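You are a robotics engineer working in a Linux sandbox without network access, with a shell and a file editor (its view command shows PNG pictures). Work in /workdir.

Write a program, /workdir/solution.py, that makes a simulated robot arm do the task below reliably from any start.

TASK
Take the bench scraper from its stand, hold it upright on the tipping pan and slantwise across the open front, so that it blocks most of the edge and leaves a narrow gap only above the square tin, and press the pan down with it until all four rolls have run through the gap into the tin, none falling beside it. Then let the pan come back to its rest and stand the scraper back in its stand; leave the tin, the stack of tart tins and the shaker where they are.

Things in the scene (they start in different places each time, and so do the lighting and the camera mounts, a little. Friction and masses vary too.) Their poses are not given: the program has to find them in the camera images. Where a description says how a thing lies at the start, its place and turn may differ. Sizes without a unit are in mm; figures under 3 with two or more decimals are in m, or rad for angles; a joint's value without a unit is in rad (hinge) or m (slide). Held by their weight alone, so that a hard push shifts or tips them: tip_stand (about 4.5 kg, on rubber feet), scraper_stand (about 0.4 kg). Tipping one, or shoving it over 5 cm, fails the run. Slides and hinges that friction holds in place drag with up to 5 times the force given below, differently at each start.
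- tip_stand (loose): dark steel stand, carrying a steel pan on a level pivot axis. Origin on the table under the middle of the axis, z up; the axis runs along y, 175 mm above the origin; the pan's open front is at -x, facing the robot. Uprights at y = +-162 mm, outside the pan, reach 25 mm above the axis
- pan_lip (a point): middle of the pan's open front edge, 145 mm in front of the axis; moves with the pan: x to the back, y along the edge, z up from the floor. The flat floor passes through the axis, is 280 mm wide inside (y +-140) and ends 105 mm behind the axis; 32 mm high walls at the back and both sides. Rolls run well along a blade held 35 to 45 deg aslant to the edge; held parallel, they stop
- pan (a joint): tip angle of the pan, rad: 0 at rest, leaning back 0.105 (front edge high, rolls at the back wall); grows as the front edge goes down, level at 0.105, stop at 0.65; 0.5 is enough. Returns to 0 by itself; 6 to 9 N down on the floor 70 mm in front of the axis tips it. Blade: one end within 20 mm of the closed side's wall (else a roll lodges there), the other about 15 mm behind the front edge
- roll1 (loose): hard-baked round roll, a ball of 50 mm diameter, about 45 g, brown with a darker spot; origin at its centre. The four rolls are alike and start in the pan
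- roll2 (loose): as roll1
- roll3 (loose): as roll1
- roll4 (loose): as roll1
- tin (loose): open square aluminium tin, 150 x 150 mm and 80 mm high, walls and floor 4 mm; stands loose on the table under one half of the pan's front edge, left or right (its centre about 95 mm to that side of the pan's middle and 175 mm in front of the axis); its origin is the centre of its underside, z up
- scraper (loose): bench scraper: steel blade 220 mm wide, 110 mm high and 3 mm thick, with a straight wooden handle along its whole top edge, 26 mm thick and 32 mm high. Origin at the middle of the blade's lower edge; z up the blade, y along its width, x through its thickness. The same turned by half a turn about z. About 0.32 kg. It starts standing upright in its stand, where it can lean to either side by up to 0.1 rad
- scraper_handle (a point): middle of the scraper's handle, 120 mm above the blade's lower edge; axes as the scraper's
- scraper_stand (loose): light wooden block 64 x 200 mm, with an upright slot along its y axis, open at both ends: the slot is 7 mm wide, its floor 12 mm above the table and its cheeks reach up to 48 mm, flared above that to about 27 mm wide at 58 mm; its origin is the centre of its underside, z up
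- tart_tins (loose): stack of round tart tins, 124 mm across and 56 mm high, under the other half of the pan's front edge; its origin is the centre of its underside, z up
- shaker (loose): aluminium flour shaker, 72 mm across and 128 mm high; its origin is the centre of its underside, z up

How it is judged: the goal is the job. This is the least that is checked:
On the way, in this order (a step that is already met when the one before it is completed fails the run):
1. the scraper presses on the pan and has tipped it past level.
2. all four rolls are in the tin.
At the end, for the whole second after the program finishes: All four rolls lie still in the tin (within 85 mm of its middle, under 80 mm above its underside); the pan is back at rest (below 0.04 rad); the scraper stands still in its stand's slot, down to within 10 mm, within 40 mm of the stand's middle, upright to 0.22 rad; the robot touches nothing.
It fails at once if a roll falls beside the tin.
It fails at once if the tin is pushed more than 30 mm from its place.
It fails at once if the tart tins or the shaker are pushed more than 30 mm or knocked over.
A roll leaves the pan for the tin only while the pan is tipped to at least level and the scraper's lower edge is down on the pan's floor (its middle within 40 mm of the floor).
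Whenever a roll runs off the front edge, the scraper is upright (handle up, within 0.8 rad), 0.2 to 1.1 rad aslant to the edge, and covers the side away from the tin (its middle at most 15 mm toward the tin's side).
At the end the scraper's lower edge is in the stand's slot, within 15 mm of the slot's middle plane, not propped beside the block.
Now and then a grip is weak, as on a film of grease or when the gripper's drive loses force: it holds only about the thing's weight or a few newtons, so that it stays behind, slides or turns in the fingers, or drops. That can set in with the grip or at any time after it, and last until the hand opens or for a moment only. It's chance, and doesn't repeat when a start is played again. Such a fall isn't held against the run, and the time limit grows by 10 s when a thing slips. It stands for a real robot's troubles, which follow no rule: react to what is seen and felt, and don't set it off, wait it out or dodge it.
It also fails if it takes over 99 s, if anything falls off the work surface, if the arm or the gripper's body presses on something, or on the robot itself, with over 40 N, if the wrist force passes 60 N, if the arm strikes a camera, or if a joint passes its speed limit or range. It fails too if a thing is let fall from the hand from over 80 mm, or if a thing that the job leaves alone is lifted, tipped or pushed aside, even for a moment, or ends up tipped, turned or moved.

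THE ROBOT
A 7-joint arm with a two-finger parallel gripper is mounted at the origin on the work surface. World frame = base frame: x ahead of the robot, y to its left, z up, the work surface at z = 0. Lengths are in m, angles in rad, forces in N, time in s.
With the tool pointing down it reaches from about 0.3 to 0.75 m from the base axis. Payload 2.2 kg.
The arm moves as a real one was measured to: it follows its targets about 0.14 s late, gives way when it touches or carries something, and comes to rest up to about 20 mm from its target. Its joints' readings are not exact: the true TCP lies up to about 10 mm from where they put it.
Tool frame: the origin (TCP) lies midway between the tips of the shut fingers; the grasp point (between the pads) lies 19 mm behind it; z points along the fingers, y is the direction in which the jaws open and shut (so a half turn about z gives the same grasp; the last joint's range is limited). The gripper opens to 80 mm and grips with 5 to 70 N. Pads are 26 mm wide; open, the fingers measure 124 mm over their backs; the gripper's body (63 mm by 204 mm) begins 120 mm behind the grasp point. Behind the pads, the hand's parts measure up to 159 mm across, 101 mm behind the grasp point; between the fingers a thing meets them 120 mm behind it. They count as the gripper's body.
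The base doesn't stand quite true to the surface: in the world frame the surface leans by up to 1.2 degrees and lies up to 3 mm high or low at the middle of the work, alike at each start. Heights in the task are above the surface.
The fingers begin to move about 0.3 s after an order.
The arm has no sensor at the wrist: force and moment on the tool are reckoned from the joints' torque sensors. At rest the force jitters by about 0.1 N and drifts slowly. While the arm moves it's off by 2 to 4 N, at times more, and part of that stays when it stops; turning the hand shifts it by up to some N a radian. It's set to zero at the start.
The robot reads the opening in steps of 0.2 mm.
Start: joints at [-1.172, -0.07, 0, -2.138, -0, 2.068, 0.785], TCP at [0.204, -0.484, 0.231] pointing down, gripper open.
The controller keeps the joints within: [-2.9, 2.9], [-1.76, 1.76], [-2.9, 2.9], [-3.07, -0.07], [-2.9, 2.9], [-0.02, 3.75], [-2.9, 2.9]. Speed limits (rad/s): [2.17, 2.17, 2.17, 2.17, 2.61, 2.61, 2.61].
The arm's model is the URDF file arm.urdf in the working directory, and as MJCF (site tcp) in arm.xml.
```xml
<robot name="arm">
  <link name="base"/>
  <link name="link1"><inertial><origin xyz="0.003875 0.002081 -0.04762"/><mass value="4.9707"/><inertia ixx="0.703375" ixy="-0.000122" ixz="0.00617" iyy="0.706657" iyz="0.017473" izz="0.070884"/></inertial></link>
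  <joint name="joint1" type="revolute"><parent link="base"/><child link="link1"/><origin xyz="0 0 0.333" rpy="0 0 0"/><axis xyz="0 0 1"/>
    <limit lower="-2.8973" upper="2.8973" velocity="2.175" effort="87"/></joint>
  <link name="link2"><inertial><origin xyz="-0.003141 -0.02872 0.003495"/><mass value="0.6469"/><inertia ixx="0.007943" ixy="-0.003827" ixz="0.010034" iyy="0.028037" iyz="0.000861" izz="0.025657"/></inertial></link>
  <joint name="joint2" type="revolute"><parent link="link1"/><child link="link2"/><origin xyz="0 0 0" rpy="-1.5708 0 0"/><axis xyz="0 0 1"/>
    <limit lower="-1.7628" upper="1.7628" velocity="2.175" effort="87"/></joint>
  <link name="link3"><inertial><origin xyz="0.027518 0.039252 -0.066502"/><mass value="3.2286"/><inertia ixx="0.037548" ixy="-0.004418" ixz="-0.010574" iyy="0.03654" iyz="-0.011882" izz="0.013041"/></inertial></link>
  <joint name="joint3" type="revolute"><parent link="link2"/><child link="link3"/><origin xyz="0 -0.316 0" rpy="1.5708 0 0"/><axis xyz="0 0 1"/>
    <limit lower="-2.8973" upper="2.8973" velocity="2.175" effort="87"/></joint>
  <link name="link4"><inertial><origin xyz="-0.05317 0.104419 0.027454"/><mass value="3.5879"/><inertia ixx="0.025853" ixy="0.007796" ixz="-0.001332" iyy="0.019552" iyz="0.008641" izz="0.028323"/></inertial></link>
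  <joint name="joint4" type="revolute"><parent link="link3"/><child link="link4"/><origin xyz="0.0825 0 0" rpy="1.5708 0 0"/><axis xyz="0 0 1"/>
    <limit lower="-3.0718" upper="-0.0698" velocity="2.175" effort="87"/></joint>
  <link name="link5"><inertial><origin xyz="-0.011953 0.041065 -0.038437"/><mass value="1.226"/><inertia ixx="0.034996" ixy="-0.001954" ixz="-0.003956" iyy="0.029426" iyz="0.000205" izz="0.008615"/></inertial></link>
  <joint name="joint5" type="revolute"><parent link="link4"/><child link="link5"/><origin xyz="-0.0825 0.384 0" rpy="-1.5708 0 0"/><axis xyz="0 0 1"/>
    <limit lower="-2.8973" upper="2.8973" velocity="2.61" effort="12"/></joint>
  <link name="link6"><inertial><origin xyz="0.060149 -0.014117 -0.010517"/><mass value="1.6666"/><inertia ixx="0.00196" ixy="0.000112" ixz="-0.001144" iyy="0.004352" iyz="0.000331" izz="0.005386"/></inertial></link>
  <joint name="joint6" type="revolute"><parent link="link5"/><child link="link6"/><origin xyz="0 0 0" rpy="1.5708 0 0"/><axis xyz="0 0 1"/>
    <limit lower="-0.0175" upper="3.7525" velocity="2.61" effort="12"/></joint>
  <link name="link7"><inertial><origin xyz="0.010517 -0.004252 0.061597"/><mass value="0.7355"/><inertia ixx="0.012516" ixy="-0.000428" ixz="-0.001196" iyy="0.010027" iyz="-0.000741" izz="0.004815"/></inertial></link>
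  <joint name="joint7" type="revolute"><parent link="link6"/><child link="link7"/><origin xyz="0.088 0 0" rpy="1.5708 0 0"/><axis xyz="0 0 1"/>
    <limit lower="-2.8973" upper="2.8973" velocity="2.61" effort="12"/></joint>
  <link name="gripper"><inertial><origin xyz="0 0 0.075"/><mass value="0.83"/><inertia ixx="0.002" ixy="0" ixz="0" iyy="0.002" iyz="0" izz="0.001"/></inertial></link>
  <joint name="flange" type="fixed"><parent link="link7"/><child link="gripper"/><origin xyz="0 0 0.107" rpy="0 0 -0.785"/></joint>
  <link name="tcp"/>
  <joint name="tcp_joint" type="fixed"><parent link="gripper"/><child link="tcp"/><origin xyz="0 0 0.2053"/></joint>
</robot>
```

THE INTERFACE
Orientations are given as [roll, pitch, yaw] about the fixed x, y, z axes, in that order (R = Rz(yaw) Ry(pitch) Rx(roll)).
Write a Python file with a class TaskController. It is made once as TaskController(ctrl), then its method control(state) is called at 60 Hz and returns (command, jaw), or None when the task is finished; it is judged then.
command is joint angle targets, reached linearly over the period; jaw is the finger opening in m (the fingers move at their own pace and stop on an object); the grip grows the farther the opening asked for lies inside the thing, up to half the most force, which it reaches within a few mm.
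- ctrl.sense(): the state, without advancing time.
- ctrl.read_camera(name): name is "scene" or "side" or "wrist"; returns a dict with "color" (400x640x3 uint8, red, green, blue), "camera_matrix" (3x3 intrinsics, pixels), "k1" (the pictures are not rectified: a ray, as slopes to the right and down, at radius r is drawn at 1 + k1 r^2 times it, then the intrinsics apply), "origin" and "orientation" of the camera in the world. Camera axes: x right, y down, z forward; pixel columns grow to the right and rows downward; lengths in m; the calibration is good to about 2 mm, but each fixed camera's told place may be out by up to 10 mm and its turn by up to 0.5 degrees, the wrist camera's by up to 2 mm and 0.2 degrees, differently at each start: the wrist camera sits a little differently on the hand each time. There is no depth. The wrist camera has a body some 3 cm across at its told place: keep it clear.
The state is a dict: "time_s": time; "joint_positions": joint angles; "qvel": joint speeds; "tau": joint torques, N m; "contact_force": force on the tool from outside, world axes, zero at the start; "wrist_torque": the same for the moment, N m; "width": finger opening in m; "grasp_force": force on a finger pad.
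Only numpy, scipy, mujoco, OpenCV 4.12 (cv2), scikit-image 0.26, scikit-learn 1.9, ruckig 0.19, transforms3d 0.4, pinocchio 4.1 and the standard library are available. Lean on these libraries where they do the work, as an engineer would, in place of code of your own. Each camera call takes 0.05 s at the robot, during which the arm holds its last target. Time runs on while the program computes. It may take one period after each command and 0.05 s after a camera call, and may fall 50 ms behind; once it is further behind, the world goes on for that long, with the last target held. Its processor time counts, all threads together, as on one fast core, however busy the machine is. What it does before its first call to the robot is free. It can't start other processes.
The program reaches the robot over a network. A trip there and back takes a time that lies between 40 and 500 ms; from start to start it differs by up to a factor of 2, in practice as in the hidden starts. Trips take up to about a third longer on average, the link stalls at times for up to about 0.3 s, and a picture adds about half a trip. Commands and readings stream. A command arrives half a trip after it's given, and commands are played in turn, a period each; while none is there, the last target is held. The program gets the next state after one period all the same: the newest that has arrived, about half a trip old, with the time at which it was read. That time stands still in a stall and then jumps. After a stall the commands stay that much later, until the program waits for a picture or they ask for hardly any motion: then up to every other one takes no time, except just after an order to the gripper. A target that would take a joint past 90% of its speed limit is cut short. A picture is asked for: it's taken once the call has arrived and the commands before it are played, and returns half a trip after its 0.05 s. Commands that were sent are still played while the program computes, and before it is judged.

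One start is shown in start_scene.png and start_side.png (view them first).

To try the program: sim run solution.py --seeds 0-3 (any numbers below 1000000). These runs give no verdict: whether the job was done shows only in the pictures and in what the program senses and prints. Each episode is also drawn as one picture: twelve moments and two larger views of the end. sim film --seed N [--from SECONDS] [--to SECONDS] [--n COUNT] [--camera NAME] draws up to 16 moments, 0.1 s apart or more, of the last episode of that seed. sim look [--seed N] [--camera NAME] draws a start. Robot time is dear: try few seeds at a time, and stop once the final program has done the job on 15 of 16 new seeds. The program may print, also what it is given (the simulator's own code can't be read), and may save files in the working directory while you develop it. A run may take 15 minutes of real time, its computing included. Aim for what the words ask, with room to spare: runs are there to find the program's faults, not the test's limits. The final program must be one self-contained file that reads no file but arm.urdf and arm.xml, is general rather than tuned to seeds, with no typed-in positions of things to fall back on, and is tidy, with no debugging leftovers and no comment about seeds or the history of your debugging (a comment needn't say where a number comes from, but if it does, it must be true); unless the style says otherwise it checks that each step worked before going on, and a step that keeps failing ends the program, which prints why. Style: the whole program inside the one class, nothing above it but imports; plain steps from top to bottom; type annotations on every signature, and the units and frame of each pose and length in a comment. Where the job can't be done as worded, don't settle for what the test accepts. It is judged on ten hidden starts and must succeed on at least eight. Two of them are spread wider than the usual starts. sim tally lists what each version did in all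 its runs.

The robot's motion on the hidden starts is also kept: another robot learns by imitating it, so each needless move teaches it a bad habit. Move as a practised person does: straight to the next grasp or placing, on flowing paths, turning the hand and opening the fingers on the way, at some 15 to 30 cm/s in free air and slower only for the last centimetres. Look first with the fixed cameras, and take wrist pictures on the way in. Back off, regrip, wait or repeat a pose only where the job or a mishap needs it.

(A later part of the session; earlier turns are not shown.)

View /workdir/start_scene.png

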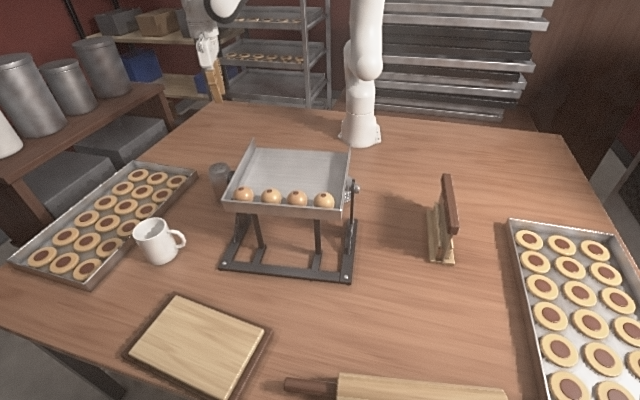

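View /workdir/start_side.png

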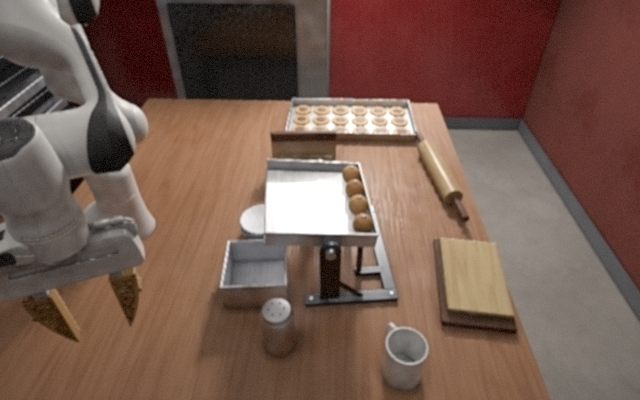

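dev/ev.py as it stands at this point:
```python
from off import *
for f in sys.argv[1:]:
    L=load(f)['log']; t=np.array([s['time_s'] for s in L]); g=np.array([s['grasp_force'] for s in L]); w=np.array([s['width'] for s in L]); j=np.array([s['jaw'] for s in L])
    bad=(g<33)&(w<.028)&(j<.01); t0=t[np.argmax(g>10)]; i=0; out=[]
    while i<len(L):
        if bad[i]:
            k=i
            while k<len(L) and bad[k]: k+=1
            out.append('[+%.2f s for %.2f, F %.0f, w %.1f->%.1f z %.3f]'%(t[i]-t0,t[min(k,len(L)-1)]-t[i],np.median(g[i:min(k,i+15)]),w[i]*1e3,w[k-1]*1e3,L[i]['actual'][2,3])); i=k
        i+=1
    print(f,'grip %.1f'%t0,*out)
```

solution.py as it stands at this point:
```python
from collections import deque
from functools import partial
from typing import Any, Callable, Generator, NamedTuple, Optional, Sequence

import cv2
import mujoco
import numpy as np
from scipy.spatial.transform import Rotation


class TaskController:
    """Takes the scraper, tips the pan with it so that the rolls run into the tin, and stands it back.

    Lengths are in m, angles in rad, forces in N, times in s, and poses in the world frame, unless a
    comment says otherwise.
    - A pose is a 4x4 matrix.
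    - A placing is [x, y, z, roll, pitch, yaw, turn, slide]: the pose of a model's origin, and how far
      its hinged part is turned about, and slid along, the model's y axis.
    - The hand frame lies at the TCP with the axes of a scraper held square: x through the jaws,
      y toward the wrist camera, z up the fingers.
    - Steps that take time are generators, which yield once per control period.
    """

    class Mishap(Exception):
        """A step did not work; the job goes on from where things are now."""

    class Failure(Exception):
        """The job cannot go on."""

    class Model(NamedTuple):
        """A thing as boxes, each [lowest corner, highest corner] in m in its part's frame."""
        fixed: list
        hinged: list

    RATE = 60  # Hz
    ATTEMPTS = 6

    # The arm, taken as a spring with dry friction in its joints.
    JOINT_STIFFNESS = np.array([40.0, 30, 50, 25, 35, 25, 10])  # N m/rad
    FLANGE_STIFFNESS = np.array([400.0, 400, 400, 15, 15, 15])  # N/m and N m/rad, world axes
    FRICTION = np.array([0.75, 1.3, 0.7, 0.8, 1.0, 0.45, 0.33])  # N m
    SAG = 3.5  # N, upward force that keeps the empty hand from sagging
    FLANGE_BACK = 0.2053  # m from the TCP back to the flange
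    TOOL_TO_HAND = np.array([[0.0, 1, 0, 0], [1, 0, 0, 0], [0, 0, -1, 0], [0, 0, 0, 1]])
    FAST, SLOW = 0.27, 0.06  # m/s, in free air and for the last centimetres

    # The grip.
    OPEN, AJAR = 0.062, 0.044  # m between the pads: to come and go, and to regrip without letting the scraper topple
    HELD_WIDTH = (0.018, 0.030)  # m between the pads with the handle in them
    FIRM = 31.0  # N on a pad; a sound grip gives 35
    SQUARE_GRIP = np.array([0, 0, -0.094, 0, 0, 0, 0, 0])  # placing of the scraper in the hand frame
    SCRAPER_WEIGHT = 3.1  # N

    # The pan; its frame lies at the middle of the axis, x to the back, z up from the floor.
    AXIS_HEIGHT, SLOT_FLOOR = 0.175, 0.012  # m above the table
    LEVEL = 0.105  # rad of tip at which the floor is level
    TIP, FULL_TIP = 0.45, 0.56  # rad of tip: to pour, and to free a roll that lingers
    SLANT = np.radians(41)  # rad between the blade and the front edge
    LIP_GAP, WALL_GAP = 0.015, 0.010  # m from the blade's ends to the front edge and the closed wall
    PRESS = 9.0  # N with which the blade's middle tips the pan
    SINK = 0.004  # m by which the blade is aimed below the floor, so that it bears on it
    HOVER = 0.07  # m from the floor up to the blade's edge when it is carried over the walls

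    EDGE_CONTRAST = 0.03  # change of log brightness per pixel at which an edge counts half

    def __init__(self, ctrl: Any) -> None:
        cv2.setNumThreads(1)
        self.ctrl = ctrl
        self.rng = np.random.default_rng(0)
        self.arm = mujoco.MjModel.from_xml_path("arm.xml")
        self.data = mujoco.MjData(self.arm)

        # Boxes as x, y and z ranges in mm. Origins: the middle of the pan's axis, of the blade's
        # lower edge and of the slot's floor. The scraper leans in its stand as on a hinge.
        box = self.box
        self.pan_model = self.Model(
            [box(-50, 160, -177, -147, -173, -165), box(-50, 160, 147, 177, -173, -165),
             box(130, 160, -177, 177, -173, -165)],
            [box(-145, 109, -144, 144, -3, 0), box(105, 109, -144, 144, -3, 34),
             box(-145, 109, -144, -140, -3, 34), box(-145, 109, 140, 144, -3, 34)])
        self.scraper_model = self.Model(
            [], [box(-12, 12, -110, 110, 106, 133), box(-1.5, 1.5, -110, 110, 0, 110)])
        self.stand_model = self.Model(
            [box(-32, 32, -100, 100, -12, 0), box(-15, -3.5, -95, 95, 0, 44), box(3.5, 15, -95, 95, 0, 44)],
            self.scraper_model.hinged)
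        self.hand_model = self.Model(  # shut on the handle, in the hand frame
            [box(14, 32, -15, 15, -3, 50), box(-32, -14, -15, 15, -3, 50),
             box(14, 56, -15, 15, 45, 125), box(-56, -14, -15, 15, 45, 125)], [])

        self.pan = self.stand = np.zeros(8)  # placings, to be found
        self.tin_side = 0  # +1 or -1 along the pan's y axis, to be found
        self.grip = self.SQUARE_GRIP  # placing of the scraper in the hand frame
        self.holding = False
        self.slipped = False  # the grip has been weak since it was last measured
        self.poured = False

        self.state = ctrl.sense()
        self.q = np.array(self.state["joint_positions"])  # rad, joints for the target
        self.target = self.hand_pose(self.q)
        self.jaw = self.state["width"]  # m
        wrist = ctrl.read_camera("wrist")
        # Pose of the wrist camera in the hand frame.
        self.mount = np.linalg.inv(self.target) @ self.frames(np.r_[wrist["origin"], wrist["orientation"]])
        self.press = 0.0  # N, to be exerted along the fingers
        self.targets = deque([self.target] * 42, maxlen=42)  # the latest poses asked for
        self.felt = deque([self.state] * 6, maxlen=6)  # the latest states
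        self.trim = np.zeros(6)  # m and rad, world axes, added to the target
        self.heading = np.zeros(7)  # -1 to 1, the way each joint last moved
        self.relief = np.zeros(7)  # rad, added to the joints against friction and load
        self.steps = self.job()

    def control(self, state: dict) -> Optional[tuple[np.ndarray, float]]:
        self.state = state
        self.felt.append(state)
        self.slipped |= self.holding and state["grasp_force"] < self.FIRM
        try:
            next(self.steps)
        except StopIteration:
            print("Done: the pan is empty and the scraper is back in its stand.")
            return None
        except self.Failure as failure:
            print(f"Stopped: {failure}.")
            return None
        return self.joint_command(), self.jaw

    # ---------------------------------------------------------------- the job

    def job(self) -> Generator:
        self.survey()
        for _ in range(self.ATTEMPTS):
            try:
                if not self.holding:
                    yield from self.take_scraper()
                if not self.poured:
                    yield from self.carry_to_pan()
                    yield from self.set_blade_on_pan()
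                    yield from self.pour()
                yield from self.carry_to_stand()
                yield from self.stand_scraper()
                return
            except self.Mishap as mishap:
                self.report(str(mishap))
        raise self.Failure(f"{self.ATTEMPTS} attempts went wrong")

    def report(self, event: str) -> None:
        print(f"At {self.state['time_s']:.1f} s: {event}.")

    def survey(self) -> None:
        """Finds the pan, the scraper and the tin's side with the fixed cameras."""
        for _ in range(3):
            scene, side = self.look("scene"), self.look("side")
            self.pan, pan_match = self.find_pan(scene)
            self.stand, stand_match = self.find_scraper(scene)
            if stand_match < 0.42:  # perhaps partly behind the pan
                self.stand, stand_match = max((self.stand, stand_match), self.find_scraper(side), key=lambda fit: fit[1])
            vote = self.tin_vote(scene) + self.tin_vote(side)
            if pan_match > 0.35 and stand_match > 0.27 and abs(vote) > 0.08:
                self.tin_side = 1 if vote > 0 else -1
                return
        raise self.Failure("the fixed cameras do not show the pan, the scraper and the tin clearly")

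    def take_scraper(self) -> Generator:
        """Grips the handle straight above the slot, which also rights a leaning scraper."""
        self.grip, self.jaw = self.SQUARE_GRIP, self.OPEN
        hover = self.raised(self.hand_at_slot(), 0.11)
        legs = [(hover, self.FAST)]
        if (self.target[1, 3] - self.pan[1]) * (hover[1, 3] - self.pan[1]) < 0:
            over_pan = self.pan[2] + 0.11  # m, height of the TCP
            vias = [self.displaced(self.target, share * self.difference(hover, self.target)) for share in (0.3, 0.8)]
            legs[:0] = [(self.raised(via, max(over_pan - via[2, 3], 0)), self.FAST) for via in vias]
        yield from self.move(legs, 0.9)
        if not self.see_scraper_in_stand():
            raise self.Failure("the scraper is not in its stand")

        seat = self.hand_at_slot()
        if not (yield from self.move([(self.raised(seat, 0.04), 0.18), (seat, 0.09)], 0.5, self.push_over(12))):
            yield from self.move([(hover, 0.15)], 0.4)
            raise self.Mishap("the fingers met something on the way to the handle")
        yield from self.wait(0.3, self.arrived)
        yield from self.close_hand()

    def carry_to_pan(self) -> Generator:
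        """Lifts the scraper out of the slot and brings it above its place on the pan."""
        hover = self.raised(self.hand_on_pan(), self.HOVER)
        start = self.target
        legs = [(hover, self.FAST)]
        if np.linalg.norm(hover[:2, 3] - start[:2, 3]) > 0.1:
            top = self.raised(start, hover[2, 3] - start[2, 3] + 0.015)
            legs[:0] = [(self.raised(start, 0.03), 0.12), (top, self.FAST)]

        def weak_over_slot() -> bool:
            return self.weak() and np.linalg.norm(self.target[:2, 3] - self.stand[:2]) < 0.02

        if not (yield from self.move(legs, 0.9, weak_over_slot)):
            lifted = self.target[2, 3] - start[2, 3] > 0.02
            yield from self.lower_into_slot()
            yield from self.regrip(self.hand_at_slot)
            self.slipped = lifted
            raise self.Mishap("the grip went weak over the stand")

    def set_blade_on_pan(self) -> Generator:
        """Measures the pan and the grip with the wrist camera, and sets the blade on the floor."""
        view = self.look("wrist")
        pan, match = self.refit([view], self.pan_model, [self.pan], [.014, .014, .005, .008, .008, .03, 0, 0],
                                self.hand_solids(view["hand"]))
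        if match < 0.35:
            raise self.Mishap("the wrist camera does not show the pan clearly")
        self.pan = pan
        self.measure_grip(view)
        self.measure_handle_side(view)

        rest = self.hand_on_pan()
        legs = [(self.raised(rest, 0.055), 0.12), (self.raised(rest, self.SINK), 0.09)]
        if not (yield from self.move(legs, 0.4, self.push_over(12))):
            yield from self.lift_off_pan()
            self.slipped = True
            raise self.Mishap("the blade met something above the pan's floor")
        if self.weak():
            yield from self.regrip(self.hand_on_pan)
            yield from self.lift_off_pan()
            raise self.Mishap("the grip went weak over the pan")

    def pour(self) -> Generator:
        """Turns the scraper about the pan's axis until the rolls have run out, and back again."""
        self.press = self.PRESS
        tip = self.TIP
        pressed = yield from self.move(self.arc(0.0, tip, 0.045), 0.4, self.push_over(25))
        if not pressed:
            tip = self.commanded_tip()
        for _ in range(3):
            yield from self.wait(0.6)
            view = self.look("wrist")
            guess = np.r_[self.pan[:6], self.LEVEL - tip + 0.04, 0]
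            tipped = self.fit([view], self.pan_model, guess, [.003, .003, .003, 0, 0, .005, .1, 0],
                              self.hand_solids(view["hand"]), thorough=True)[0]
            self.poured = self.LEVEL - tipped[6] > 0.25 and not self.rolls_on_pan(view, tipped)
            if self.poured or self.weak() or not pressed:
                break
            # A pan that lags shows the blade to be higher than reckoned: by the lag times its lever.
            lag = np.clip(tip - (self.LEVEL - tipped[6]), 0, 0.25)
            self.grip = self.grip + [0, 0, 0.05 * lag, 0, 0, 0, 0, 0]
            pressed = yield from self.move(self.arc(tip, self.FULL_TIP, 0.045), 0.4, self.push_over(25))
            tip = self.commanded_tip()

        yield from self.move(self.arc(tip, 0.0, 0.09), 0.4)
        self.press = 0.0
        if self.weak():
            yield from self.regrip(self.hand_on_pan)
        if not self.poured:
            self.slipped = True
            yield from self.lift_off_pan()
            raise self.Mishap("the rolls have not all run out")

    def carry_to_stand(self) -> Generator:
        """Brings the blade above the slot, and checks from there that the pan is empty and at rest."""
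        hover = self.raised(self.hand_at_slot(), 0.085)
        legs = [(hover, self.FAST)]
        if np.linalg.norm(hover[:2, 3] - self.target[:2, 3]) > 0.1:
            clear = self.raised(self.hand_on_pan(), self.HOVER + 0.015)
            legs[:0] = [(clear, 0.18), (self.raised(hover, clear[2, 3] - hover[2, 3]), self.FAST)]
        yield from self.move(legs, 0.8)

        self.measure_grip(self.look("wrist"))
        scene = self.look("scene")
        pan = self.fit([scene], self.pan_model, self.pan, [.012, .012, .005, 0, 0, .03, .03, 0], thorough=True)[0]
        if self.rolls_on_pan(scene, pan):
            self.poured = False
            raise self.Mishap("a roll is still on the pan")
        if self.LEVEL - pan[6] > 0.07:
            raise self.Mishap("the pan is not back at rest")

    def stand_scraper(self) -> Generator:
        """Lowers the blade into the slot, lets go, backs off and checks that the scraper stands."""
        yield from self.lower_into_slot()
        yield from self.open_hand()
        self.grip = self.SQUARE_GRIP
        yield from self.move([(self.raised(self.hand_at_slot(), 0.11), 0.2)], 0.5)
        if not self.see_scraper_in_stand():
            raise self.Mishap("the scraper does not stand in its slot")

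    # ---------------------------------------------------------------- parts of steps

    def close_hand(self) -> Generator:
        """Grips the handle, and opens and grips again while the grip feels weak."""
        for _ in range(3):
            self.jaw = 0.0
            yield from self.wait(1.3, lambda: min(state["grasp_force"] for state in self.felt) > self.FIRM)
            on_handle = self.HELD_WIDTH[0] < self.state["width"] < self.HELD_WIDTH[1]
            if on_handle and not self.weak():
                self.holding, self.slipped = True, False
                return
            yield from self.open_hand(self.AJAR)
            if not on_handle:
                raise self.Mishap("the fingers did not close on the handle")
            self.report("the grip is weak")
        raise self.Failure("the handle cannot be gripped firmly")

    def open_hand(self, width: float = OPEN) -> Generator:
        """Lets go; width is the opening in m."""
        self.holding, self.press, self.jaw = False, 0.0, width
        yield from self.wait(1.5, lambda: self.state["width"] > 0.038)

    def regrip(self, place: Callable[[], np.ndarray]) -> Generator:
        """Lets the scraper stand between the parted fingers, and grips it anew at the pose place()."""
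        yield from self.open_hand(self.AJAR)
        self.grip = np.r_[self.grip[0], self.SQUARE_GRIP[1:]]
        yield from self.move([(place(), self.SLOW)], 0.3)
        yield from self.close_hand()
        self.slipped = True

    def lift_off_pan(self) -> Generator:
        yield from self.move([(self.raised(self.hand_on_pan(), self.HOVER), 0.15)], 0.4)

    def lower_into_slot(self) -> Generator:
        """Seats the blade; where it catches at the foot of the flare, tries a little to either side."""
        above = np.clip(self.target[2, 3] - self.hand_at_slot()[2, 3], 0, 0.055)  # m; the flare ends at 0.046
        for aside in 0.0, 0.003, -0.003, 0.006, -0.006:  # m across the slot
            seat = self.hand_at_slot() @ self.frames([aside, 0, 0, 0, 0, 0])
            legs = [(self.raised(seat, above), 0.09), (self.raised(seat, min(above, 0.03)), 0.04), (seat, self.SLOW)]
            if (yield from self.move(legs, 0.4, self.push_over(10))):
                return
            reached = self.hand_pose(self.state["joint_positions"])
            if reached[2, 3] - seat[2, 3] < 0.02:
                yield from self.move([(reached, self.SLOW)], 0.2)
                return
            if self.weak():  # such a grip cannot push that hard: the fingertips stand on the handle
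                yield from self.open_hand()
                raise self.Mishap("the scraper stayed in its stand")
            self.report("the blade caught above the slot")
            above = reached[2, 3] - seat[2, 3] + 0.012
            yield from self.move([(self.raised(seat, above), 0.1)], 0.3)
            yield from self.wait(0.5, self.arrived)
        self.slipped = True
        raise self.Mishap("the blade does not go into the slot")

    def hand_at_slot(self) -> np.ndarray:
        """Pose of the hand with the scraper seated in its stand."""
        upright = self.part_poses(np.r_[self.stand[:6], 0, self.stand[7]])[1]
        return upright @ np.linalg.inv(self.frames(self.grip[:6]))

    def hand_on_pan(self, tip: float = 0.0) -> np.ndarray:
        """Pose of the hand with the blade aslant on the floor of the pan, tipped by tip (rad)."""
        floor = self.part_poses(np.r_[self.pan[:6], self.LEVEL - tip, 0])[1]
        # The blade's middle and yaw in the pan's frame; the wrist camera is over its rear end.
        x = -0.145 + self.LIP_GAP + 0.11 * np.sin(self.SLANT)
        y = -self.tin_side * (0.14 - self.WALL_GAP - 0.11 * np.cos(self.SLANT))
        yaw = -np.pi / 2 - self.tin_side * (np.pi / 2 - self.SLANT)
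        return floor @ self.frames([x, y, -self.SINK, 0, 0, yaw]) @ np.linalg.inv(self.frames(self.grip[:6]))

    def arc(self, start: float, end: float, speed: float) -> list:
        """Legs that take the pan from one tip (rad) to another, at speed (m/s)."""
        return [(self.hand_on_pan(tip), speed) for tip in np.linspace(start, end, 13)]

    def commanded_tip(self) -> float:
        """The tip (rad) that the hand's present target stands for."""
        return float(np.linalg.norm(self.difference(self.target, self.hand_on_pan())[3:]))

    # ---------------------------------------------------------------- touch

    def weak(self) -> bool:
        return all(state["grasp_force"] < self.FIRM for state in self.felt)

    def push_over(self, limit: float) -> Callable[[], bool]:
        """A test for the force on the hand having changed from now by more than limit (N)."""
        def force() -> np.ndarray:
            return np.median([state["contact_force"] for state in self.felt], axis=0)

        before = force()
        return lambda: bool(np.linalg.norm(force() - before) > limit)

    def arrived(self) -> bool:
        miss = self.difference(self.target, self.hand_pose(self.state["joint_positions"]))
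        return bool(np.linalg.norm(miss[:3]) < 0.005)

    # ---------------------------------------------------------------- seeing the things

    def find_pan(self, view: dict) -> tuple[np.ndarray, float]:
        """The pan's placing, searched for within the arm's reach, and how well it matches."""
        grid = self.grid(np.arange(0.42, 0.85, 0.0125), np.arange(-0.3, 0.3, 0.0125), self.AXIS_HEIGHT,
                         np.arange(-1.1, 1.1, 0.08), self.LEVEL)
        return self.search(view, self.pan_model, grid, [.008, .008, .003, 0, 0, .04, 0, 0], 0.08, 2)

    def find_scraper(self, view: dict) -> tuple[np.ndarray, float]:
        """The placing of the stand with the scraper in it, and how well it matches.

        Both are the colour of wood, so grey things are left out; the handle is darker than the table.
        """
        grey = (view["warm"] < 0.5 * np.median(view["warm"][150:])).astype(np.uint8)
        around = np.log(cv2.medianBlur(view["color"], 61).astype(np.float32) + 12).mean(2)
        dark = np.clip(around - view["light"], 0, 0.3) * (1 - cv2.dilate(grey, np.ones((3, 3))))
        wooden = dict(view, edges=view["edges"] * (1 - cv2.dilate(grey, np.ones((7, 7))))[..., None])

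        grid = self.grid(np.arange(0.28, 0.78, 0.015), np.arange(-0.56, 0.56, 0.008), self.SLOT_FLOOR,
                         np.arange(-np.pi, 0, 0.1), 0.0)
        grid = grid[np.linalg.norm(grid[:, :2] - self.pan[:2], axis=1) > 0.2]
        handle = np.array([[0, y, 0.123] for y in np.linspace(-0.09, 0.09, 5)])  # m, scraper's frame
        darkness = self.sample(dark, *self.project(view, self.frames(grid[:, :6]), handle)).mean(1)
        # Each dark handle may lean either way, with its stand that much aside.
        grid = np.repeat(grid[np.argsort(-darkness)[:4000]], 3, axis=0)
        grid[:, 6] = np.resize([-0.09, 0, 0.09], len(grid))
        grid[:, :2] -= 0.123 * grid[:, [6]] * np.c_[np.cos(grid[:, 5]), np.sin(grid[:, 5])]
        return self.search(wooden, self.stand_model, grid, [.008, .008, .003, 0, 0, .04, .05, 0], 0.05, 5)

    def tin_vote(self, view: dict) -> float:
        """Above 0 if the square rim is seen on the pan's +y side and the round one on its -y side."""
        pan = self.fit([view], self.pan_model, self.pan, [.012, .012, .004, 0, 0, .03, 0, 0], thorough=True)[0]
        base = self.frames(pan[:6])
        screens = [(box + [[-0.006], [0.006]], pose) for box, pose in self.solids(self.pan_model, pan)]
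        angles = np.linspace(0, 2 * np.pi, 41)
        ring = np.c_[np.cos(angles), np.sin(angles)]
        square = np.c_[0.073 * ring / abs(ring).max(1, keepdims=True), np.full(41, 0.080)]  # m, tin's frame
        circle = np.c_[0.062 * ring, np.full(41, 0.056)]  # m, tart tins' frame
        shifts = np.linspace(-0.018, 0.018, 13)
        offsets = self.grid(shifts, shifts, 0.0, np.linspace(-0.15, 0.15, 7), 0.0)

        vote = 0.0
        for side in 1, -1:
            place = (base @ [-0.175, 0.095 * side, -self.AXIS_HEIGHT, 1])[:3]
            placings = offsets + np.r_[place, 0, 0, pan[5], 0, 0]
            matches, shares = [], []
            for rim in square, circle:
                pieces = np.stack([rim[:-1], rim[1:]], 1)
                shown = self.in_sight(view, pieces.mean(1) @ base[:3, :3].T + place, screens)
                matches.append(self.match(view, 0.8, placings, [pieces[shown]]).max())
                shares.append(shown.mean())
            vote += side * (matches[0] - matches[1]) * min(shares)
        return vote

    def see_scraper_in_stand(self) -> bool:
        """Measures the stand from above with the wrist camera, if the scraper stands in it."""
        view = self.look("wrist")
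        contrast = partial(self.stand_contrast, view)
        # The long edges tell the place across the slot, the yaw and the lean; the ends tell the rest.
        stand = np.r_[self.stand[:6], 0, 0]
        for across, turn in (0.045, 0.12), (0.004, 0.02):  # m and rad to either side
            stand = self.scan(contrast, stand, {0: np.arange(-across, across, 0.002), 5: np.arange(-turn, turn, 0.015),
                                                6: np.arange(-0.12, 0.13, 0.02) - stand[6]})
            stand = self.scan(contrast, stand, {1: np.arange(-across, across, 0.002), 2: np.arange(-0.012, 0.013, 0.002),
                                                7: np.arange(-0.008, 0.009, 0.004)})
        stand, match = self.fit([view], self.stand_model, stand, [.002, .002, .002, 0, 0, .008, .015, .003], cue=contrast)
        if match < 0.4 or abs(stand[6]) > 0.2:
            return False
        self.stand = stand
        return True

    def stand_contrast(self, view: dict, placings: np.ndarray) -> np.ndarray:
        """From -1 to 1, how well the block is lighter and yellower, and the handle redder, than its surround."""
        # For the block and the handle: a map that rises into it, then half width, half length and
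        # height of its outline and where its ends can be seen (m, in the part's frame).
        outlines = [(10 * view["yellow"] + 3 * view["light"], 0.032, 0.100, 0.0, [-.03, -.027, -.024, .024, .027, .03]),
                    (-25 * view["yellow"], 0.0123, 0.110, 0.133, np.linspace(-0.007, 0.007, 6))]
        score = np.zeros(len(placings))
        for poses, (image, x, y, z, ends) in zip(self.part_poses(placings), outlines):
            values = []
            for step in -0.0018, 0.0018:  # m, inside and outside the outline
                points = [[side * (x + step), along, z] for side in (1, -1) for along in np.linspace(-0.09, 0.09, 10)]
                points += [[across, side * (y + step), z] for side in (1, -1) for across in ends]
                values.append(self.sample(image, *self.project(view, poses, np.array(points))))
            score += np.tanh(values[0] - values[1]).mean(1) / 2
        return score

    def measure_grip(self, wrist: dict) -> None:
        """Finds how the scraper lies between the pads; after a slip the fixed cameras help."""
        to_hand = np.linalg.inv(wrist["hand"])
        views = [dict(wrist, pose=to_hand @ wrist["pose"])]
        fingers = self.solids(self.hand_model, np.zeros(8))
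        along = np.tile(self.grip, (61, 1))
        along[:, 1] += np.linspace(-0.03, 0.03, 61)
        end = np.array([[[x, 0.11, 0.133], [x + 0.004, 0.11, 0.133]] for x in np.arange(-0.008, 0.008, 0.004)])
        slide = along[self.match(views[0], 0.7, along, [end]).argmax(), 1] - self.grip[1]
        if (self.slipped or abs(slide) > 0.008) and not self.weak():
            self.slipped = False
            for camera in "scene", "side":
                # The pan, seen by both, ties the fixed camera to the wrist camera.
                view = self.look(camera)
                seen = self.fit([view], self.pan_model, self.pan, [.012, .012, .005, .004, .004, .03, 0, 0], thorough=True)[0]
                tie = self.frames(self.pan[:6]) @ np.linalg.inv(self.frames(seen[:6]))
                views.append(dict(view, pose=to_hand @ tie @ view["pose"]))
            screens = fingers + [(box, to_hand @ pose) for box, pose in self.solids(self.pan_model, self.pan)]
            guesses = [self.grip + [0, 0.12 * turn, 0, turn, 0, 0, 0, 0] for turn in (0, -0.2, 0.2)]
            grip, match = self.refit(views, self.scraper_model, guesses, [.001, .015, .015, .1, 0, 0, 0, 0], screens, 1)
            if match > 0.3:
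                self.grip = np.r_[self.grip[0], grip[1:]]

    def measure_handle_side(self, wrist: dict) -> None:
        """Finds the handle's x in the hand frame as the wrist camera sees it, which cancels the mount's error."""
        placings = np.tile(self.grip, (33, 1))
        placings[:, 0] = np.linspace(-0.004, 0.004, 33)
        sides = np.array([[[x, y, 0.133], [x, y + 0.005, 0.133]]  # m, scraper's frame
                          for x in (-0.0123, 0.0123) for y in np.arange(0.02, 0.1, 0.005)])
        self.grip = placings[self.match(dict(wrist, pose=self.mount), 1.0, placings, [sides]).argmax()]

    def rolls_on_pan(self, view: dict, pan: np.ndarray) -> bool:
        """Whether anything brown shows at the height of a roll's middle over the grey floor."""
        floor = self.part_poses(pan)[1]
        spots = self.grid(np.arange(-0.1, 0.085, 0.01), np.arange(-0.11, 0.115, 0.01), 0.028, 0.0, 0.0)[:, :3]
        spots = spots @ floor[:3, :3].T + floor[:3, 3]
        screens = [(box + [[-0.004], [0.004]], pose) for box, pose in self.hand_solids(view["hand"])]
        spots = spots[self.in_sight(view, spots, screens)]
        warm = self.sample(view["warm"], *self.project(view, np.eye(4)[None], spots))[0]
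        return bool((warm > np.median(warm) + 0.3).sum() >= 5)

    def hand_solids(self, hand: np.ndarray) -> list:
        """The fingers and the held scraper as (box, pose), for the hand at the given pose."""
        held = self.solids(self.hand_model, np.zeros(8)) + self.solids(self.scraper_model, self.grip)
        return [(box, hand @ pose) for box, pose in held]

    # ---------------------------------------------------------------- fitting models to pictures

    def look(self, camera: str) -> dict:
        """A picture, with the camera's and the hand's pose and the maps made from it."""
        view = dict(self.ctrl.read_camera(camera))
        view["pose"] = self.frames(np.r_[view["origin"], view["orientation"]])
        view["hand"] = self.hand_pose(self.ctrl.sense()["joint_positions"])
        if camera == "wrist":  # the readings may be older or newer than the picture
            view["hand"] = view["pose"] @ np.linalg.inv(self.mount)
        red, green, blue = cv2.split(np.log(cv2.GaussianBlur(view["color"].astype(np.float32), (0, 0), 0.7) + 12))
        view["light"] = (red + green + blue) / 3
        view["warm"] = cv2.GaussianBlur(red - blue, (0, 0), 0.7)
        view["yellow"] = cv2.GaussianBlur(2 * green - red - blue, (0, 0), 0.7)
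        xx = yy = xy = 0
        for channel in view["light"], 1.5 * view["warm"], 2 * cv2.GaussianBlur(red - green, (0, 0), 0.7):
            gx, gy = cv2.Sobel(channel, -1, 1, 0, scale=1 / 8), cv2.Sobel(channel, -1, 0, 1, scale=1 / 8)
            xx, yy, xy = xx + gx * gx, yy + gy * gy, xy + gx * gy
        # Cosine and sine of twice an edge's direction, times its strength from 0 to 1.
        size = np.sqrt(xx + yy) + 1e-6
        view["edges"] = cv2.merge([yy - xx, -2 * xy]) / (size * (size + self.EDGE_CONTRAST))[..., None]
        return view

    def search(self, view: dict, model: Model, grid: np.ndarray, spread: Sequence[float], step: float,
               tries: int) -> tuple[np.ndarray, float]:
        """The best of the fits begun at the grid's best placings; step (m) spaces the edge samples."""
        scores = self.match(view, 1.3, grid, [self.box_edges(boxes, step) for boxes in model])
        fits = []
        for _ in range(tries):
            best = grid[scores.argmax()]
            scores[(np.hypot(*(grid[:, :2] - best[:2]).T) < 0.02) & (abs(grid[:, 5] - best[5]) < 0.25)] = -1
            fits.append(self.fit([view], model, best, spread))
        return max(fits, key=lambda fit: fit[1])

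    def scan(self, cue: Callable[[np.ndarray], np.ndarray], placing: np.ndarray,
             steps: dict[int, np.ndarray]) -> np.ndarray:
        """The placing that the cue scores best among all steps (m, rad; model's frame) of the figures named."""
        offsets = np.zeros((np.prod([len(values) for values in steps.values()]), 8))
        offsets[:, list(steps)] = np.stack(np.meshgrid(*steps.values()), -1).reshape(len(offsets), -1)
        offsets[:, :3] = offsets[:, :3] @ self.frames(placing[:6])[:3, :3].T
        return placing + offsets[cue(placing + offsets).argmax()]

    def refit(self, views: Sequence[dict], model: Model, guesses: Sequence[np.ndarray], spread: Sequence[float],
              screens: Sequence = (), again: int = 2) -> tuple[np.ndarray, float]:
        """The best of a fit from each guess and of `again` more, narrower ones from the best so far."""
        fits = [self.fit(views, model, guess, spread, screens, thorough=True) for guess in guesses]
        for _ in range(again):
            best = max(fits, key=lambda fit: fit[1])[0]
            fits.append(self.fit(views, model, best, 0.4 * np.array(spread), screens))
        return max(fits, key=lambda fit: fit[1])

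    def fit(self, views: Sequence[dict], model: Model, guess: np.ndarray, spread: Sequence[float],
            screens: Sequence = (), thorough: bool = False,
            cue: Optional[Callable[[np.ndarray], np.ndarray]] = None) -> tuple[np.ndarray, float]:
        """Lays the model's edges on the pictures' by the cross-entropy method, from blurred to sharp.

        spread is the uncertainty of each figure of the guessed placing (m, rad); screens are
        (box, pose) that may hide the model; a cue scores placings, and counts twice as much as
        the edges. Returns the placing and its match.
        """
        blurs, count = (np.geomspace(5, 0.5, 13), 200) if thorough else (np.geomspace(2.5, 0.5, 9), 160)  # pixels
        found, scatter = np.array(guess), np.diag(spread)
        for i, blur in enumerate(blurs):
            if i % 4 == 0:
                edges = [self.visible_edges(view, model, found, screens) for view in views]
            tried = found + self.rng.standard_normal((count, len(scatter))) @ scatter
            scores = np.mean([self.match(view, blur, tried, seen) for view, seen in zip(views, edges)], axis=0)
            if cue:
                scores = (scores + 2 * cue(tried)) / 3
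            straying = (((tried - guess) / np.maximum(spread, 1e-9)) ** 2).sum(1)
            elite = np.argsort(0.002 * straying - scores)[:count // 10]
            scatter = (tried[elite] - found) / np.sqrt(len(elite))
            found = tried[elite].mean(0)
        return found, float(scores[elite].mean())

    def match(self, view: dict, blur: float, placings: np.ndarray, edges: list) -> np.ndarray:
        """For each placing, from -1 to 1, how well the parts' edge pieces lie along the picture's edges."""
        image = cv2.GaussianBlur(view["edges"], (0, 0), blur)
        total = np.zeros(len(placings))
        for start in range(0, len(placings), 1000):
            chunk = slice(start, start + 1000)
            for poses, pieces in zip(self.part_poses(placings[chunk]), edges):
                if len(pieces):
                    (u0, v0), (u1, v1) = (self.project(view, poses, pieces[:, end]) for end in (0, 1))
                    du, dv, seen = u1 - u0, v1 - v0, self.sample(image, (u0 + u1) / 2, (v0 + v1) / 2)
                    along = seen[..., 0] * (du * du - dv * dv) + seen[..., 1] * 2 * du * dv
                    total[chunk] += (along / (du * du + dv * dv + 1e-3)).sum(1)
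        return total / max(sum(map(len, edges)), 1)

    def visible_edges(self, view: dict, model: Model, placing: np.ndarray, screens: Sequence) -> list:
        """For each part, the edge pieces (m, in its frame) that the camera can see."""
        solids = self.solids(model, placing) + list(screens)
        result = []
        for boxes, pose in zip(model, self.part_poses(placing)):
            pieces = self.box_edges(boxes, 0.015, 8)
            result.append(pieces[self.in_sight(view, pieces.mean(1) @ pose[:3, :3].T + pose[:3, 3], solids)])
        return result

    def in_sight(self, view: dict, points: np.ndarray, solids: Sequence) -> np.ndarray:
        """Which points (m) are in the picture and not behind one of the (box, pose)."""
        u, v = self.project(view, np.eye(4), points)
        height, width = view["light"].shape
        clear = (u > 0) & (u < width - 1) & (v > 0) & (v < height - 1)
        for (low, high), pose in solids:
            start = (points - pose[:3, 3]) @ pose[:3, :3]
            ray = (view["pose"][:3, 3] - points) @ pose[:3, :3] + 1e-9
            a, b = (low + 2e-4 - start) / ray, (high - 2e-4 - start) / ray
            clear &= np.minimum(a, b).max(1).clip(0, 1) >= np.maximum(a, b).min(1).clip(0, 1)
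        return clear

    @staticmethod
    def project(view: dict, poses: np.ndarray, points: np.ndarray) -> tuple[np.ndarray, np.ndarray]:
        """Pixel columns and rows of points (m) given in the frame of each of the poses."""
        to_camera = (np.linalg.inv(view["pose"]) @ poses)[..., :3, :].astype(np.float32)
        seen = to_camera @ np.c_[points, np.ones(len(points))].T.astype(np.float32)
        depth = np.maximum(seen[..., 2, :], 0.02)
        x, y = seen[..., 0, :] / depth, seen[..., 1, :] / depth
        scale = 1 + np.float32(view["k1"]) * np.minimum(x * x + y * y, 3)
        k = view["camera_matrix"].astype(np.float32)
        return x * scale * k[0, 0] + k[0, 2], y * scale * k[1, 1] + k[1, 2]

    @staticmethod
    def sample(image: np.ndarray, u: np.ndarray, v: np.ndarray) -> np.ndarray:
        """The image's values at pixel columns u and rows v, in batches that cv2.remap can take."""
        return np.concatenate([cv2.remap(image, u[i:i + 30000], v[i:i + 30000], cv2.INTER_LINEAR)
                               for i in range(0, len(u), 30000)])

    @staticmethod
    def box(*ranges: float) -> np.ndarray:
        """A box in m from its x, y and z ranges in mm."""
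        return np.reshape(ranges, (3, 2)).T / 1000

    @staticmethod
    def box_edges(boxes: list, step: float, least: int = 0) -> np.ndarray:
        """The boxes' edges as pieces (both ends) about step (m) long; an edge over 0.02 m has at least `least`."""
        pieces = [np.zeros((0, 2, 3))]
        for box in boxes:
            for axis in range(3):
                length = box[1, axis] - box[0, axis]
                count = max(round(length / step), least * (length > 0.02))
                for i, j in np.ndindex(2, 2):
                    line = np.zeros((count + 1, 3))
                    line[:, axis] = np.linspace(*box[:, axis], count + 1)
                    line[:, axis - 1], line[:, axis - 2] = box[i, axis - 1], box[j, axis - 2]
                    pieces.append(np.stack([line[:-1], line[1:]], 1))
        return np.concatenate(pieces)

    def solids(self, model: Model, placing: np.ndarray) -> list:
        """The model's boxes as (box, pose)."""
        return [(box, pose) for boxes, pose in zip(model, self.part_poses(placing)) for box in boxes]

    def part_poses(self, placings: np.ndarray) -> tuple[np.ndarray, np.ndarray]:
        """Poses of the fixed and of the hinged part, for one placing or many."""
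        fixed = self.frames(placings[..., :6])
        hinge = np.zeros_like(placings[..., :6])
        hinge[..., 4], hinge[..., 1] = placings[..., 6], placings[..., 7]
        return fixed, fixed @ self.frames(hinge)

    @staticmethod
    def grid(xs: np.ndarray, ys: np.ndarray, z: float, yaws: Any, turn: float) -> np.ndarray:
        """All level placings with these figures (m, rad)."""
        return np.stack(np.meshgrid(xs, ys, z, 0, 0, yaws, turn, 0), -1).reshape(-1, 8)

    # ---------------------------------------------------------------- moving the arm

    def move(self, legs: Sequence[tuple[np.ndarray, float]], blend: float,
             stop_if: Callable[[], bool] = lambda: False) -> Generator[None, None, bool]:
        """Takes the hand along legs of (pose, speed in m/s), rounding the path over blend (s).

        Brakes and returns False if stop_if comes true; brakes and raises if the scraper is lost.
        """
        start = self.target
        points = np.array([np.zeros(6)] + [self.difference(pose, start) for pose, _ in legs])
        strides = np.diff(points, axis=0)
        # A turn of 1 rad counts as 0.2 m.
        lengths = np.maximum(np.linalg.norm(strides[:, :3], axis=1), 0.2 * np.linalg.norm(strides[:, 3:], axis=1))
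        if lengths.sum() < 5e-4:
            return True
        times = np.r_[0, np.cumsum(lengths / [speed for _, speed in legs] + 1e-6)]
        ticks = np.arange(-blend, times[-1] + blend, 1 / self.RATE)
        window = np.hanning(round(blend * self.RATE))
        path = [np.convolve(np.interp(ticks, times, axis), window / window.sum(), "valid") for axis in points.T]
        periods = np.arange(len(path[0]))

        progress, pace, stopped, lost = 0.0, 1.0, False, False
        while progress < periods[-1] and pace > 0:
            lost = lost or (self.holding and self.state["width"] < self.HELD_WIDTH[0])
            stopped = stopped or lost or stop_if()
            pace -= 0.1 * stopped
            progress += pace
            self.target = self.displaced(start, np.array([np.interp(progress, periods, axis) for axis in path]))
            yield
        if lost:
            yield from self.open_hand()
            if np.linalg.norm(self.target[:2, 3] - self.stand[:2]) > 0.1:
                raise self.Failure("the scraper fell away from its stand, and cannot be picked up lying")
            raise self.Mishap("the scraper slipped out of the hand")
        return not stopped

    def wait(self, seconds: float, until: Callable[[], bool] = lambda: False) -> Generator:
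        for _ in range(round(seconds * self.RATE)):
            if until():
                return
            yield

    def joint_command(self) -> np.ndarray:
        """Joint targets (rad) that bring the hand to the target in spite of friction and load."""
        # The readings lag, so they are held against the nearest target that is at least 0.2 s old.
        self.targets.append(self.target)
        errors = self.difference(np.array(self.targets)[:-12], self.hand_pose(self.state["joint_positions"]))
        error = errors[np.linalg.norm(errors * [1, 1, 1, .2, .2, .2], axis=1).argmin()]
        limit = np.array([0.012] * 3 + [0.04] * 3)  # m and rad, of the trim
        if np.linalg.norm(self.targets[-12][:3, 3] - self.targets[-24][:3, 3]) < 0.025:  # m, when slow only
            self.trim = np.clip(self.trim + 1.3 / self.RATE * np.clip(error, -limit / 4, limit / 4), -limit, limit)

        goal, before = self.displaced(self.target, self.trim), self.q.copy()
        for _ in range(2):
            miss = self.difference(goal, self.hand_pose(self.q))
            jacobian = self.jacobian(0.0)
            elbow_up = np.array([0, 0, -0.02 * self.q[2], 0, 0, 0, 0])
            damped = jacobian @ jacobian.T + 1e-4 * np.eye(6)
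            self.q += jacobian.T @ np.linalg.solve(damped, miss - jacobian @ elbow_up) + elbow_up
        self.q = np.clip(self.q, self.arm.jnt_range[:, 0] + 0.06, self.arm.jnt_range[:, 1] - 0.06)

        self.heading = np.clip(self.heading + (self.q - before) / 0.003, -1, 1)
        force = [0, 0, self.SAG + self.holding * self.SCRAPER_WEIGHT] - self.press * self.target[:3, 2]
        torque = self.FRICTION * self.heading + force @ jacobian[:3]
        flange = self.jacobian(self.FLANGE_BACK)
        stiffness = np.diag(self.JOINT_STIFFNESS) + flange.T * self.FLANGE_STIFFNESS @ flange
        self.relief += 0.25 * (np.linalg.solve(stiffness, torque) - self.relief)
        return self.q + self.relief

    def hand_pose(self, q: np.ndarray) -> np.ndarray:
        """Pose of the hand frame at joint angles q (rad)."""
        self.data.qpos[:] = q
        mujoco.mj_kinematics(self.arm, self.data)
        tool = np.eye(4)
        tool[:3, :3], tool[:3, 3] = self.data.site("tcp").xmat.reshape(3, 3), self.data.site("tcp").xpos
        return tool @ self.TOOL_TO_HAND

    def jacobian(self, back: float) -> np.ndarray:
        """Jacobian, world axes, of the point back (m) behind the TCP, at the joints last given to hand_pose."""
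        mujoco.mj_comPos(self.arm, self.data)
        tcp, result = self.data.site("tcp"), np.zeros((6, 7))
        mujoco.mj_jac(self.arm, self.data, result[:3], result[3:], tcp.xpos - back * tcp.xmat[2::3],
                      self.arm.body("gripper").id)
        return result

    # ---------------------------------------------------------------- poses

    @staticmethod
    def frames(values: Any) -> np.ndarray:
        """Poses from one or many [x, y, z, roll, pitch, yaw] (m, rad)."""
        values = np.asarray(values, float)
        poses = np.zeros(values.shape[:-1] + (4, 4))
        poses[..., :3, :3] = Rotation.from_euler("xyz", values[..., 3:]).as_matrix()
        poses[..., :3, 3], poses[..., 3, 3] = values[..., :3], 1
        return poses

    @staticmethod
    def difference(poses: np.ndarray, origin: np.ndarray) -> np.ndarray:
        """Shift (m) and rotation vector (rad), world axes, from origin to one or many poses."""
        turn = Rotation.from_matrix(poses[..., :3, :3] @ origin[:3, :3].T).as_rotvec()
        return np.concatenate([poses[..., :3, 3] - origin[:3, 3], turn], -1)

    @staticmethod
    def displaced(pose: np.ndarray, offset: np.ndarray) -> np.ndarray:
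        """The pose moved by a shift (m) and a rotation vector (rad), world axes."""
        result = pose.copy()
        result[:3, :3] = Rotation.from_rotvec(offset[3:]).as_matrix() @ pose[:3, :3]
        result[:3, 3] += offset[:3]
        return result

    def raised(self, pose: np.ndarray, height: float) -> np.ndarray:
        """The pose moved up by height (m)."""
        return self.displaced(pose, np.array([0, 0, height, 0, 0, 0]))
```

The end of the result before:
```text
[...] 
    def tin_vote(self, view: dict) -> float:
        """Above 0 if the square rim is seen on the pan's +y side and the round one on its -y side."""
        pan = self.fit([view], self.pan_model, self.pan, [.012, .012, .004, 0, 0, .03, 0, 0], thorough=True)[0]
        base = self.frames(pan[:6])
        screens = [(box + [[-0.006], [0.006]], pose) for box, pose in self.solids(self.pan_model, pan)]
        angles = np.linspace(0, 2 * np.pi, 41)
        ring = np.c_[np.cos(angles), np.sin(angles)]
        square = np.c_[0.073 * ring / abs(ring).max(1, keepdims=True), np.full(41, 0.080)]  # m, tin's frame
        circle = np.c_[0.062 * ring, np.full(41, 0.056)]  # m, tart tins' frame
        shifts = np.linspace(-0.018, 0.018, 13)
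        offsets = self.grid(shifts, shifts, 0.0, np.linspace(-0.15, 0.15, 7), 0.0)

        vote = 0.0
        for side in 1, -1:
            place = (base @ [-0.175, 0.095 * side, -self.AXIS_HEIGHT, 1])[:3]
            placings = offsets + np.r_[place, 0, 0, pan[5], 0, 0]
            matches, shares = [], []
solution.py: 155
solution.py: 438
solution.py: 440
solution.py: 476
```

```bash
cd /workdir; python - <<'E'
s=open('solution.py').read()
def R(a,b):
    global s
    assert s.count(a)==1,(s.count(a),a)
    s=s.replace(a,b)
def B(a,b,new):
    global s
    i=s.index(a); j=s.index(b,i); s=s[:i]+new+s[j:]
R("""                self.stand, stand_match = max((self.stand, stand_match), self.find_scraper(side), key=lambda fit: fit[1])
""","""                self.stand, stand_match = self.best([(self.stand, stand_match), self.find_scraper(side)])
""")
s=s.replace("max(fits, key=lambda fit: fit[1])","self.best(fits)")
R("""            best = self.best(fits)[0]
            fits.append(self.fit(views, model, best, 0.4""","""            fits.append(self.fit(views, model, self.best(fits)[0], 0.4""")
R("""            best = grid[scores.argmax()]
            scores[(np.hypot(*(grid[:, :2] - best[:2]).T) < 0.02) & (abs(grid[:, 5] - best[5]) < 0.25)] = -1
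            fits.append(self.fit([view], model, best, spread))""","""            guess = grid[scores.argmax()]
            scores[(np.hypot(*(grid[:, :2] - guess[:2]).T) < 0.02) & (abs(grid[:, 5] - guess[5]) < 0.25)] = -1
            fits.append(self.fit([view], model, guess, spread))""")
R("    def match(self",'''    @staticmethod
    def best(fits: Sequence[tuple[np.ndarray, float]]) -> tuple[np.ndarray, float]:
        return max(fits, key=lambda fit: fit[1])

    def match(self''')
B("        # The long edges tell the place","        if match < 0.4 or","""        # The long edges tell the place across the slot, the yaw and the lean; the ends tell the rest.
        stand = np.r_[self.stand[:6], 0, 0]
        for shift, turn in (0.045, 0.12), (0.004, 0.02):  # m and rad to either side
            shifts, leans = np.arange(-shift, shift, 0.002), np.linspace(-0.12, 0.12, 13) - stand[6]
            stand = self.scan(contrast, stand, {0: shifts, 5: np.arange(-turn, turn, 0.015), 6: leans})
            stand = self.scan(contrast, stand, {1: shifts, 2: np.linspace(-.012, .012, 13), 7: np.linspace(-.008, .008, 5)})
        spread = [.002, .002, .002, 0, 0, .008, .015, .003]
        stand, match = self.fit([view], self.stand_model, stand, spread, cue=contrast)
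""".replace("""            stand = self.scan(contrast, stand, {1: shifts, 2: np.linspace(-.012, .012, 13), 7: np.linspace(-.008, .008, 5)})
""","""            rises, slides = np.linspace(-0.012, 0.012, 13), np.linspace(-0.008, 0.008, 5)
            stand = self.scan(contrast, stand, {1: shifts, 2: rises, 7: slides})
"""))
B("    def measure_grip(","    def measure_handle_side(",'''    def measure_grip(self, wrist: dict) -> None:
        """Checks that the handle's end is where it was; after a slip, measures the grip with all cameras."""
        views = [dict(wrist, pose=self.mount)]  # cameras' poses in the hand frame
        slides = np.linspace(-0.03, 0.03, 61)  # m along the hand's y
        end = np.array([[[x, 0.11, 0.133], [x + 0.004, 0.11, 0.133]]  # m, scraper's frame
                        for x in np.arange(-0.008, 0.008, 0.004)])
        slide = slides[self.match(views[0], 0.7, self.grip + np.outer(slides, np.eye(8)[1]), [end]).argmax()]
        if self.weak() or not (self.slipped or abs(slide) > 0.008):
            return  # nothing has moved, or it is still moving and had better be set down

        to_hand = np.linalg.inv(wrist["hand"])
        for camera in "scene", "side":
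            # The pan, seen by both, ties the fixed camera to the wrist camera.
            view = self.look(camera)
            spread = [.012, .012, .005, .004, .004, .03, 0, 0]
            seen = self.fit([view], self.pan_model, self.pan, spread, thorough=True)[0]
            tie = self.frames(self.pan[:6]) @ np.linalg.inv(self.frames(seen[:6]))
            views.append(dict(view, pose=to_hand @ tie @ view["pose"]))
        screens = self.solids(self.hand_model, np.zeros(8))
        screens += [(box, to_hand @ pose) for box, pose in self.solids(self.pan_model, self.pan)]
        guesses = [self.grip + [0, 0.12 * turn, 0, turn, 0, 0, 0, 0] for turn in (0, -0.2, 0.2)]  # about the pads
        grip, match = self.refit(views, self.scraper_model, guesses, [.001, .015, .015, .1, 0, 0, 0, 0], screens, 1)
        if match > 0.3:
            self.grip, self.slipped = np.r_[self.grip[0], grip[1:]], False

''')
R("            # A pan that lags shows the blade to be higher than reckoned: by the lag times its lever.","            # A pan that lags shows the blade to be higher than reckoned, by the lag times its lever (m).")
R("    - The hand frame lies","    - A spread is the uncertainty of each figure of a placing; a match, up to 1, says how well it fits.\n    - The hand frame lies")
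R("""        spread is the uncertainty of each figure of the guessed placing (m, rad); screens are
        (box, pose) that may hide the model; a cue scores placings, and counts twice as much as
        the edges. Returns the placing and its match.""","""        Screens are (box, pose) that may hide the model; a cue scores placings, and counts twice as
        much as the edges. Returns the placing and its match.""")
R("    def lift_off_pan(self) -> Generator:\n","    def lift_off_pan(self) -> Generator:\n        \"\"\"Raises the blade from the floor to above the walls.\"\"\"\n")
R("    def weak(self) -> bool:\n","    def weak(self) -> bool:\n        \"\"\"Whether the pads have lacked their force for the last tenth of a second.\"\"\"\n")
R("    def arrived(self) -> bool:\n","    def arrived(self) -> bool:\n        \"\"\"Whether the hand is within 0.005 m of its target.\"\"\"\n")
open('solution.py','w').write(s)
E
awk 'length>120{print FILENAME": "FNR}' solution.py; grep -n DBG solution.py
mk(){ (cat solution.py dev/wrap.py dev/inject.py; echo "PHASE,TICK,KIND,DUR,JAW=$2") > dev/inj_$1.py; }
mk c "'carry',25,'loose',9999,0.027"; mk d "'back',90,'loose',3,0.027"
for p in "c 20" "d 21"; do set -- $p; sim run dev/inj_$1.py --seeds $2 | tee -a dev/runs.txt | grep -v "printed"; done; python dev/ev.py $(grep LOG dev/runs.txt | tail -2 | awk '{print $2}')
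```

```text
seed 20: ran (31.09 s, 2.42 s of it while the program computed)
  peaks (forces smoothed over 0.04 s; joint_speed as a share of its limit): {'wrist_N': 9.95, 'joint_speed': 0.54}
    INJECT 7.2583
    At 11.6 s: the grip went weak over the stand.
    Done: the pan is empty and the scraper is back in its stand.
    LOG data/r_19687062.pkl
seed 20 drawn, picture: /workdir/pics/film_65_20.png
1 run
seed 21: ran (30.38 s, 1.92 s of it while the program computed)
  peaks (forces smoothed over 0.04 s; joint_speed as a share of its limit): {'wrist_N': 10.7, 'joint_speed': 0.36}
    INJECT 20.825
    Done: the pan is empty and the scraper is back in its stand.
    LOG data/r_19720521.pkl
seed 21 drawn, picture: /workdir/pics/film_66_21.png
1 run
data/r_19687062.pkl grip 6.8 [+-0.03 s for 0.03, F 4, w 27.2->25.6 z 0.100] [+0.96 s for 2.52, F 0, w 24.4->27.1 z 0.121] [+4.76 s for 0.06, F 3, w 27.4->24.4 z 0.101]
data/r_19720521.pkl grip 8.9 [+-0.02 s for 0.03, F 11, w 26.3->24.7 z 0.103] [+12.46 s for 0.11, F 7, w 24.2->25.3 z 0.355]
```

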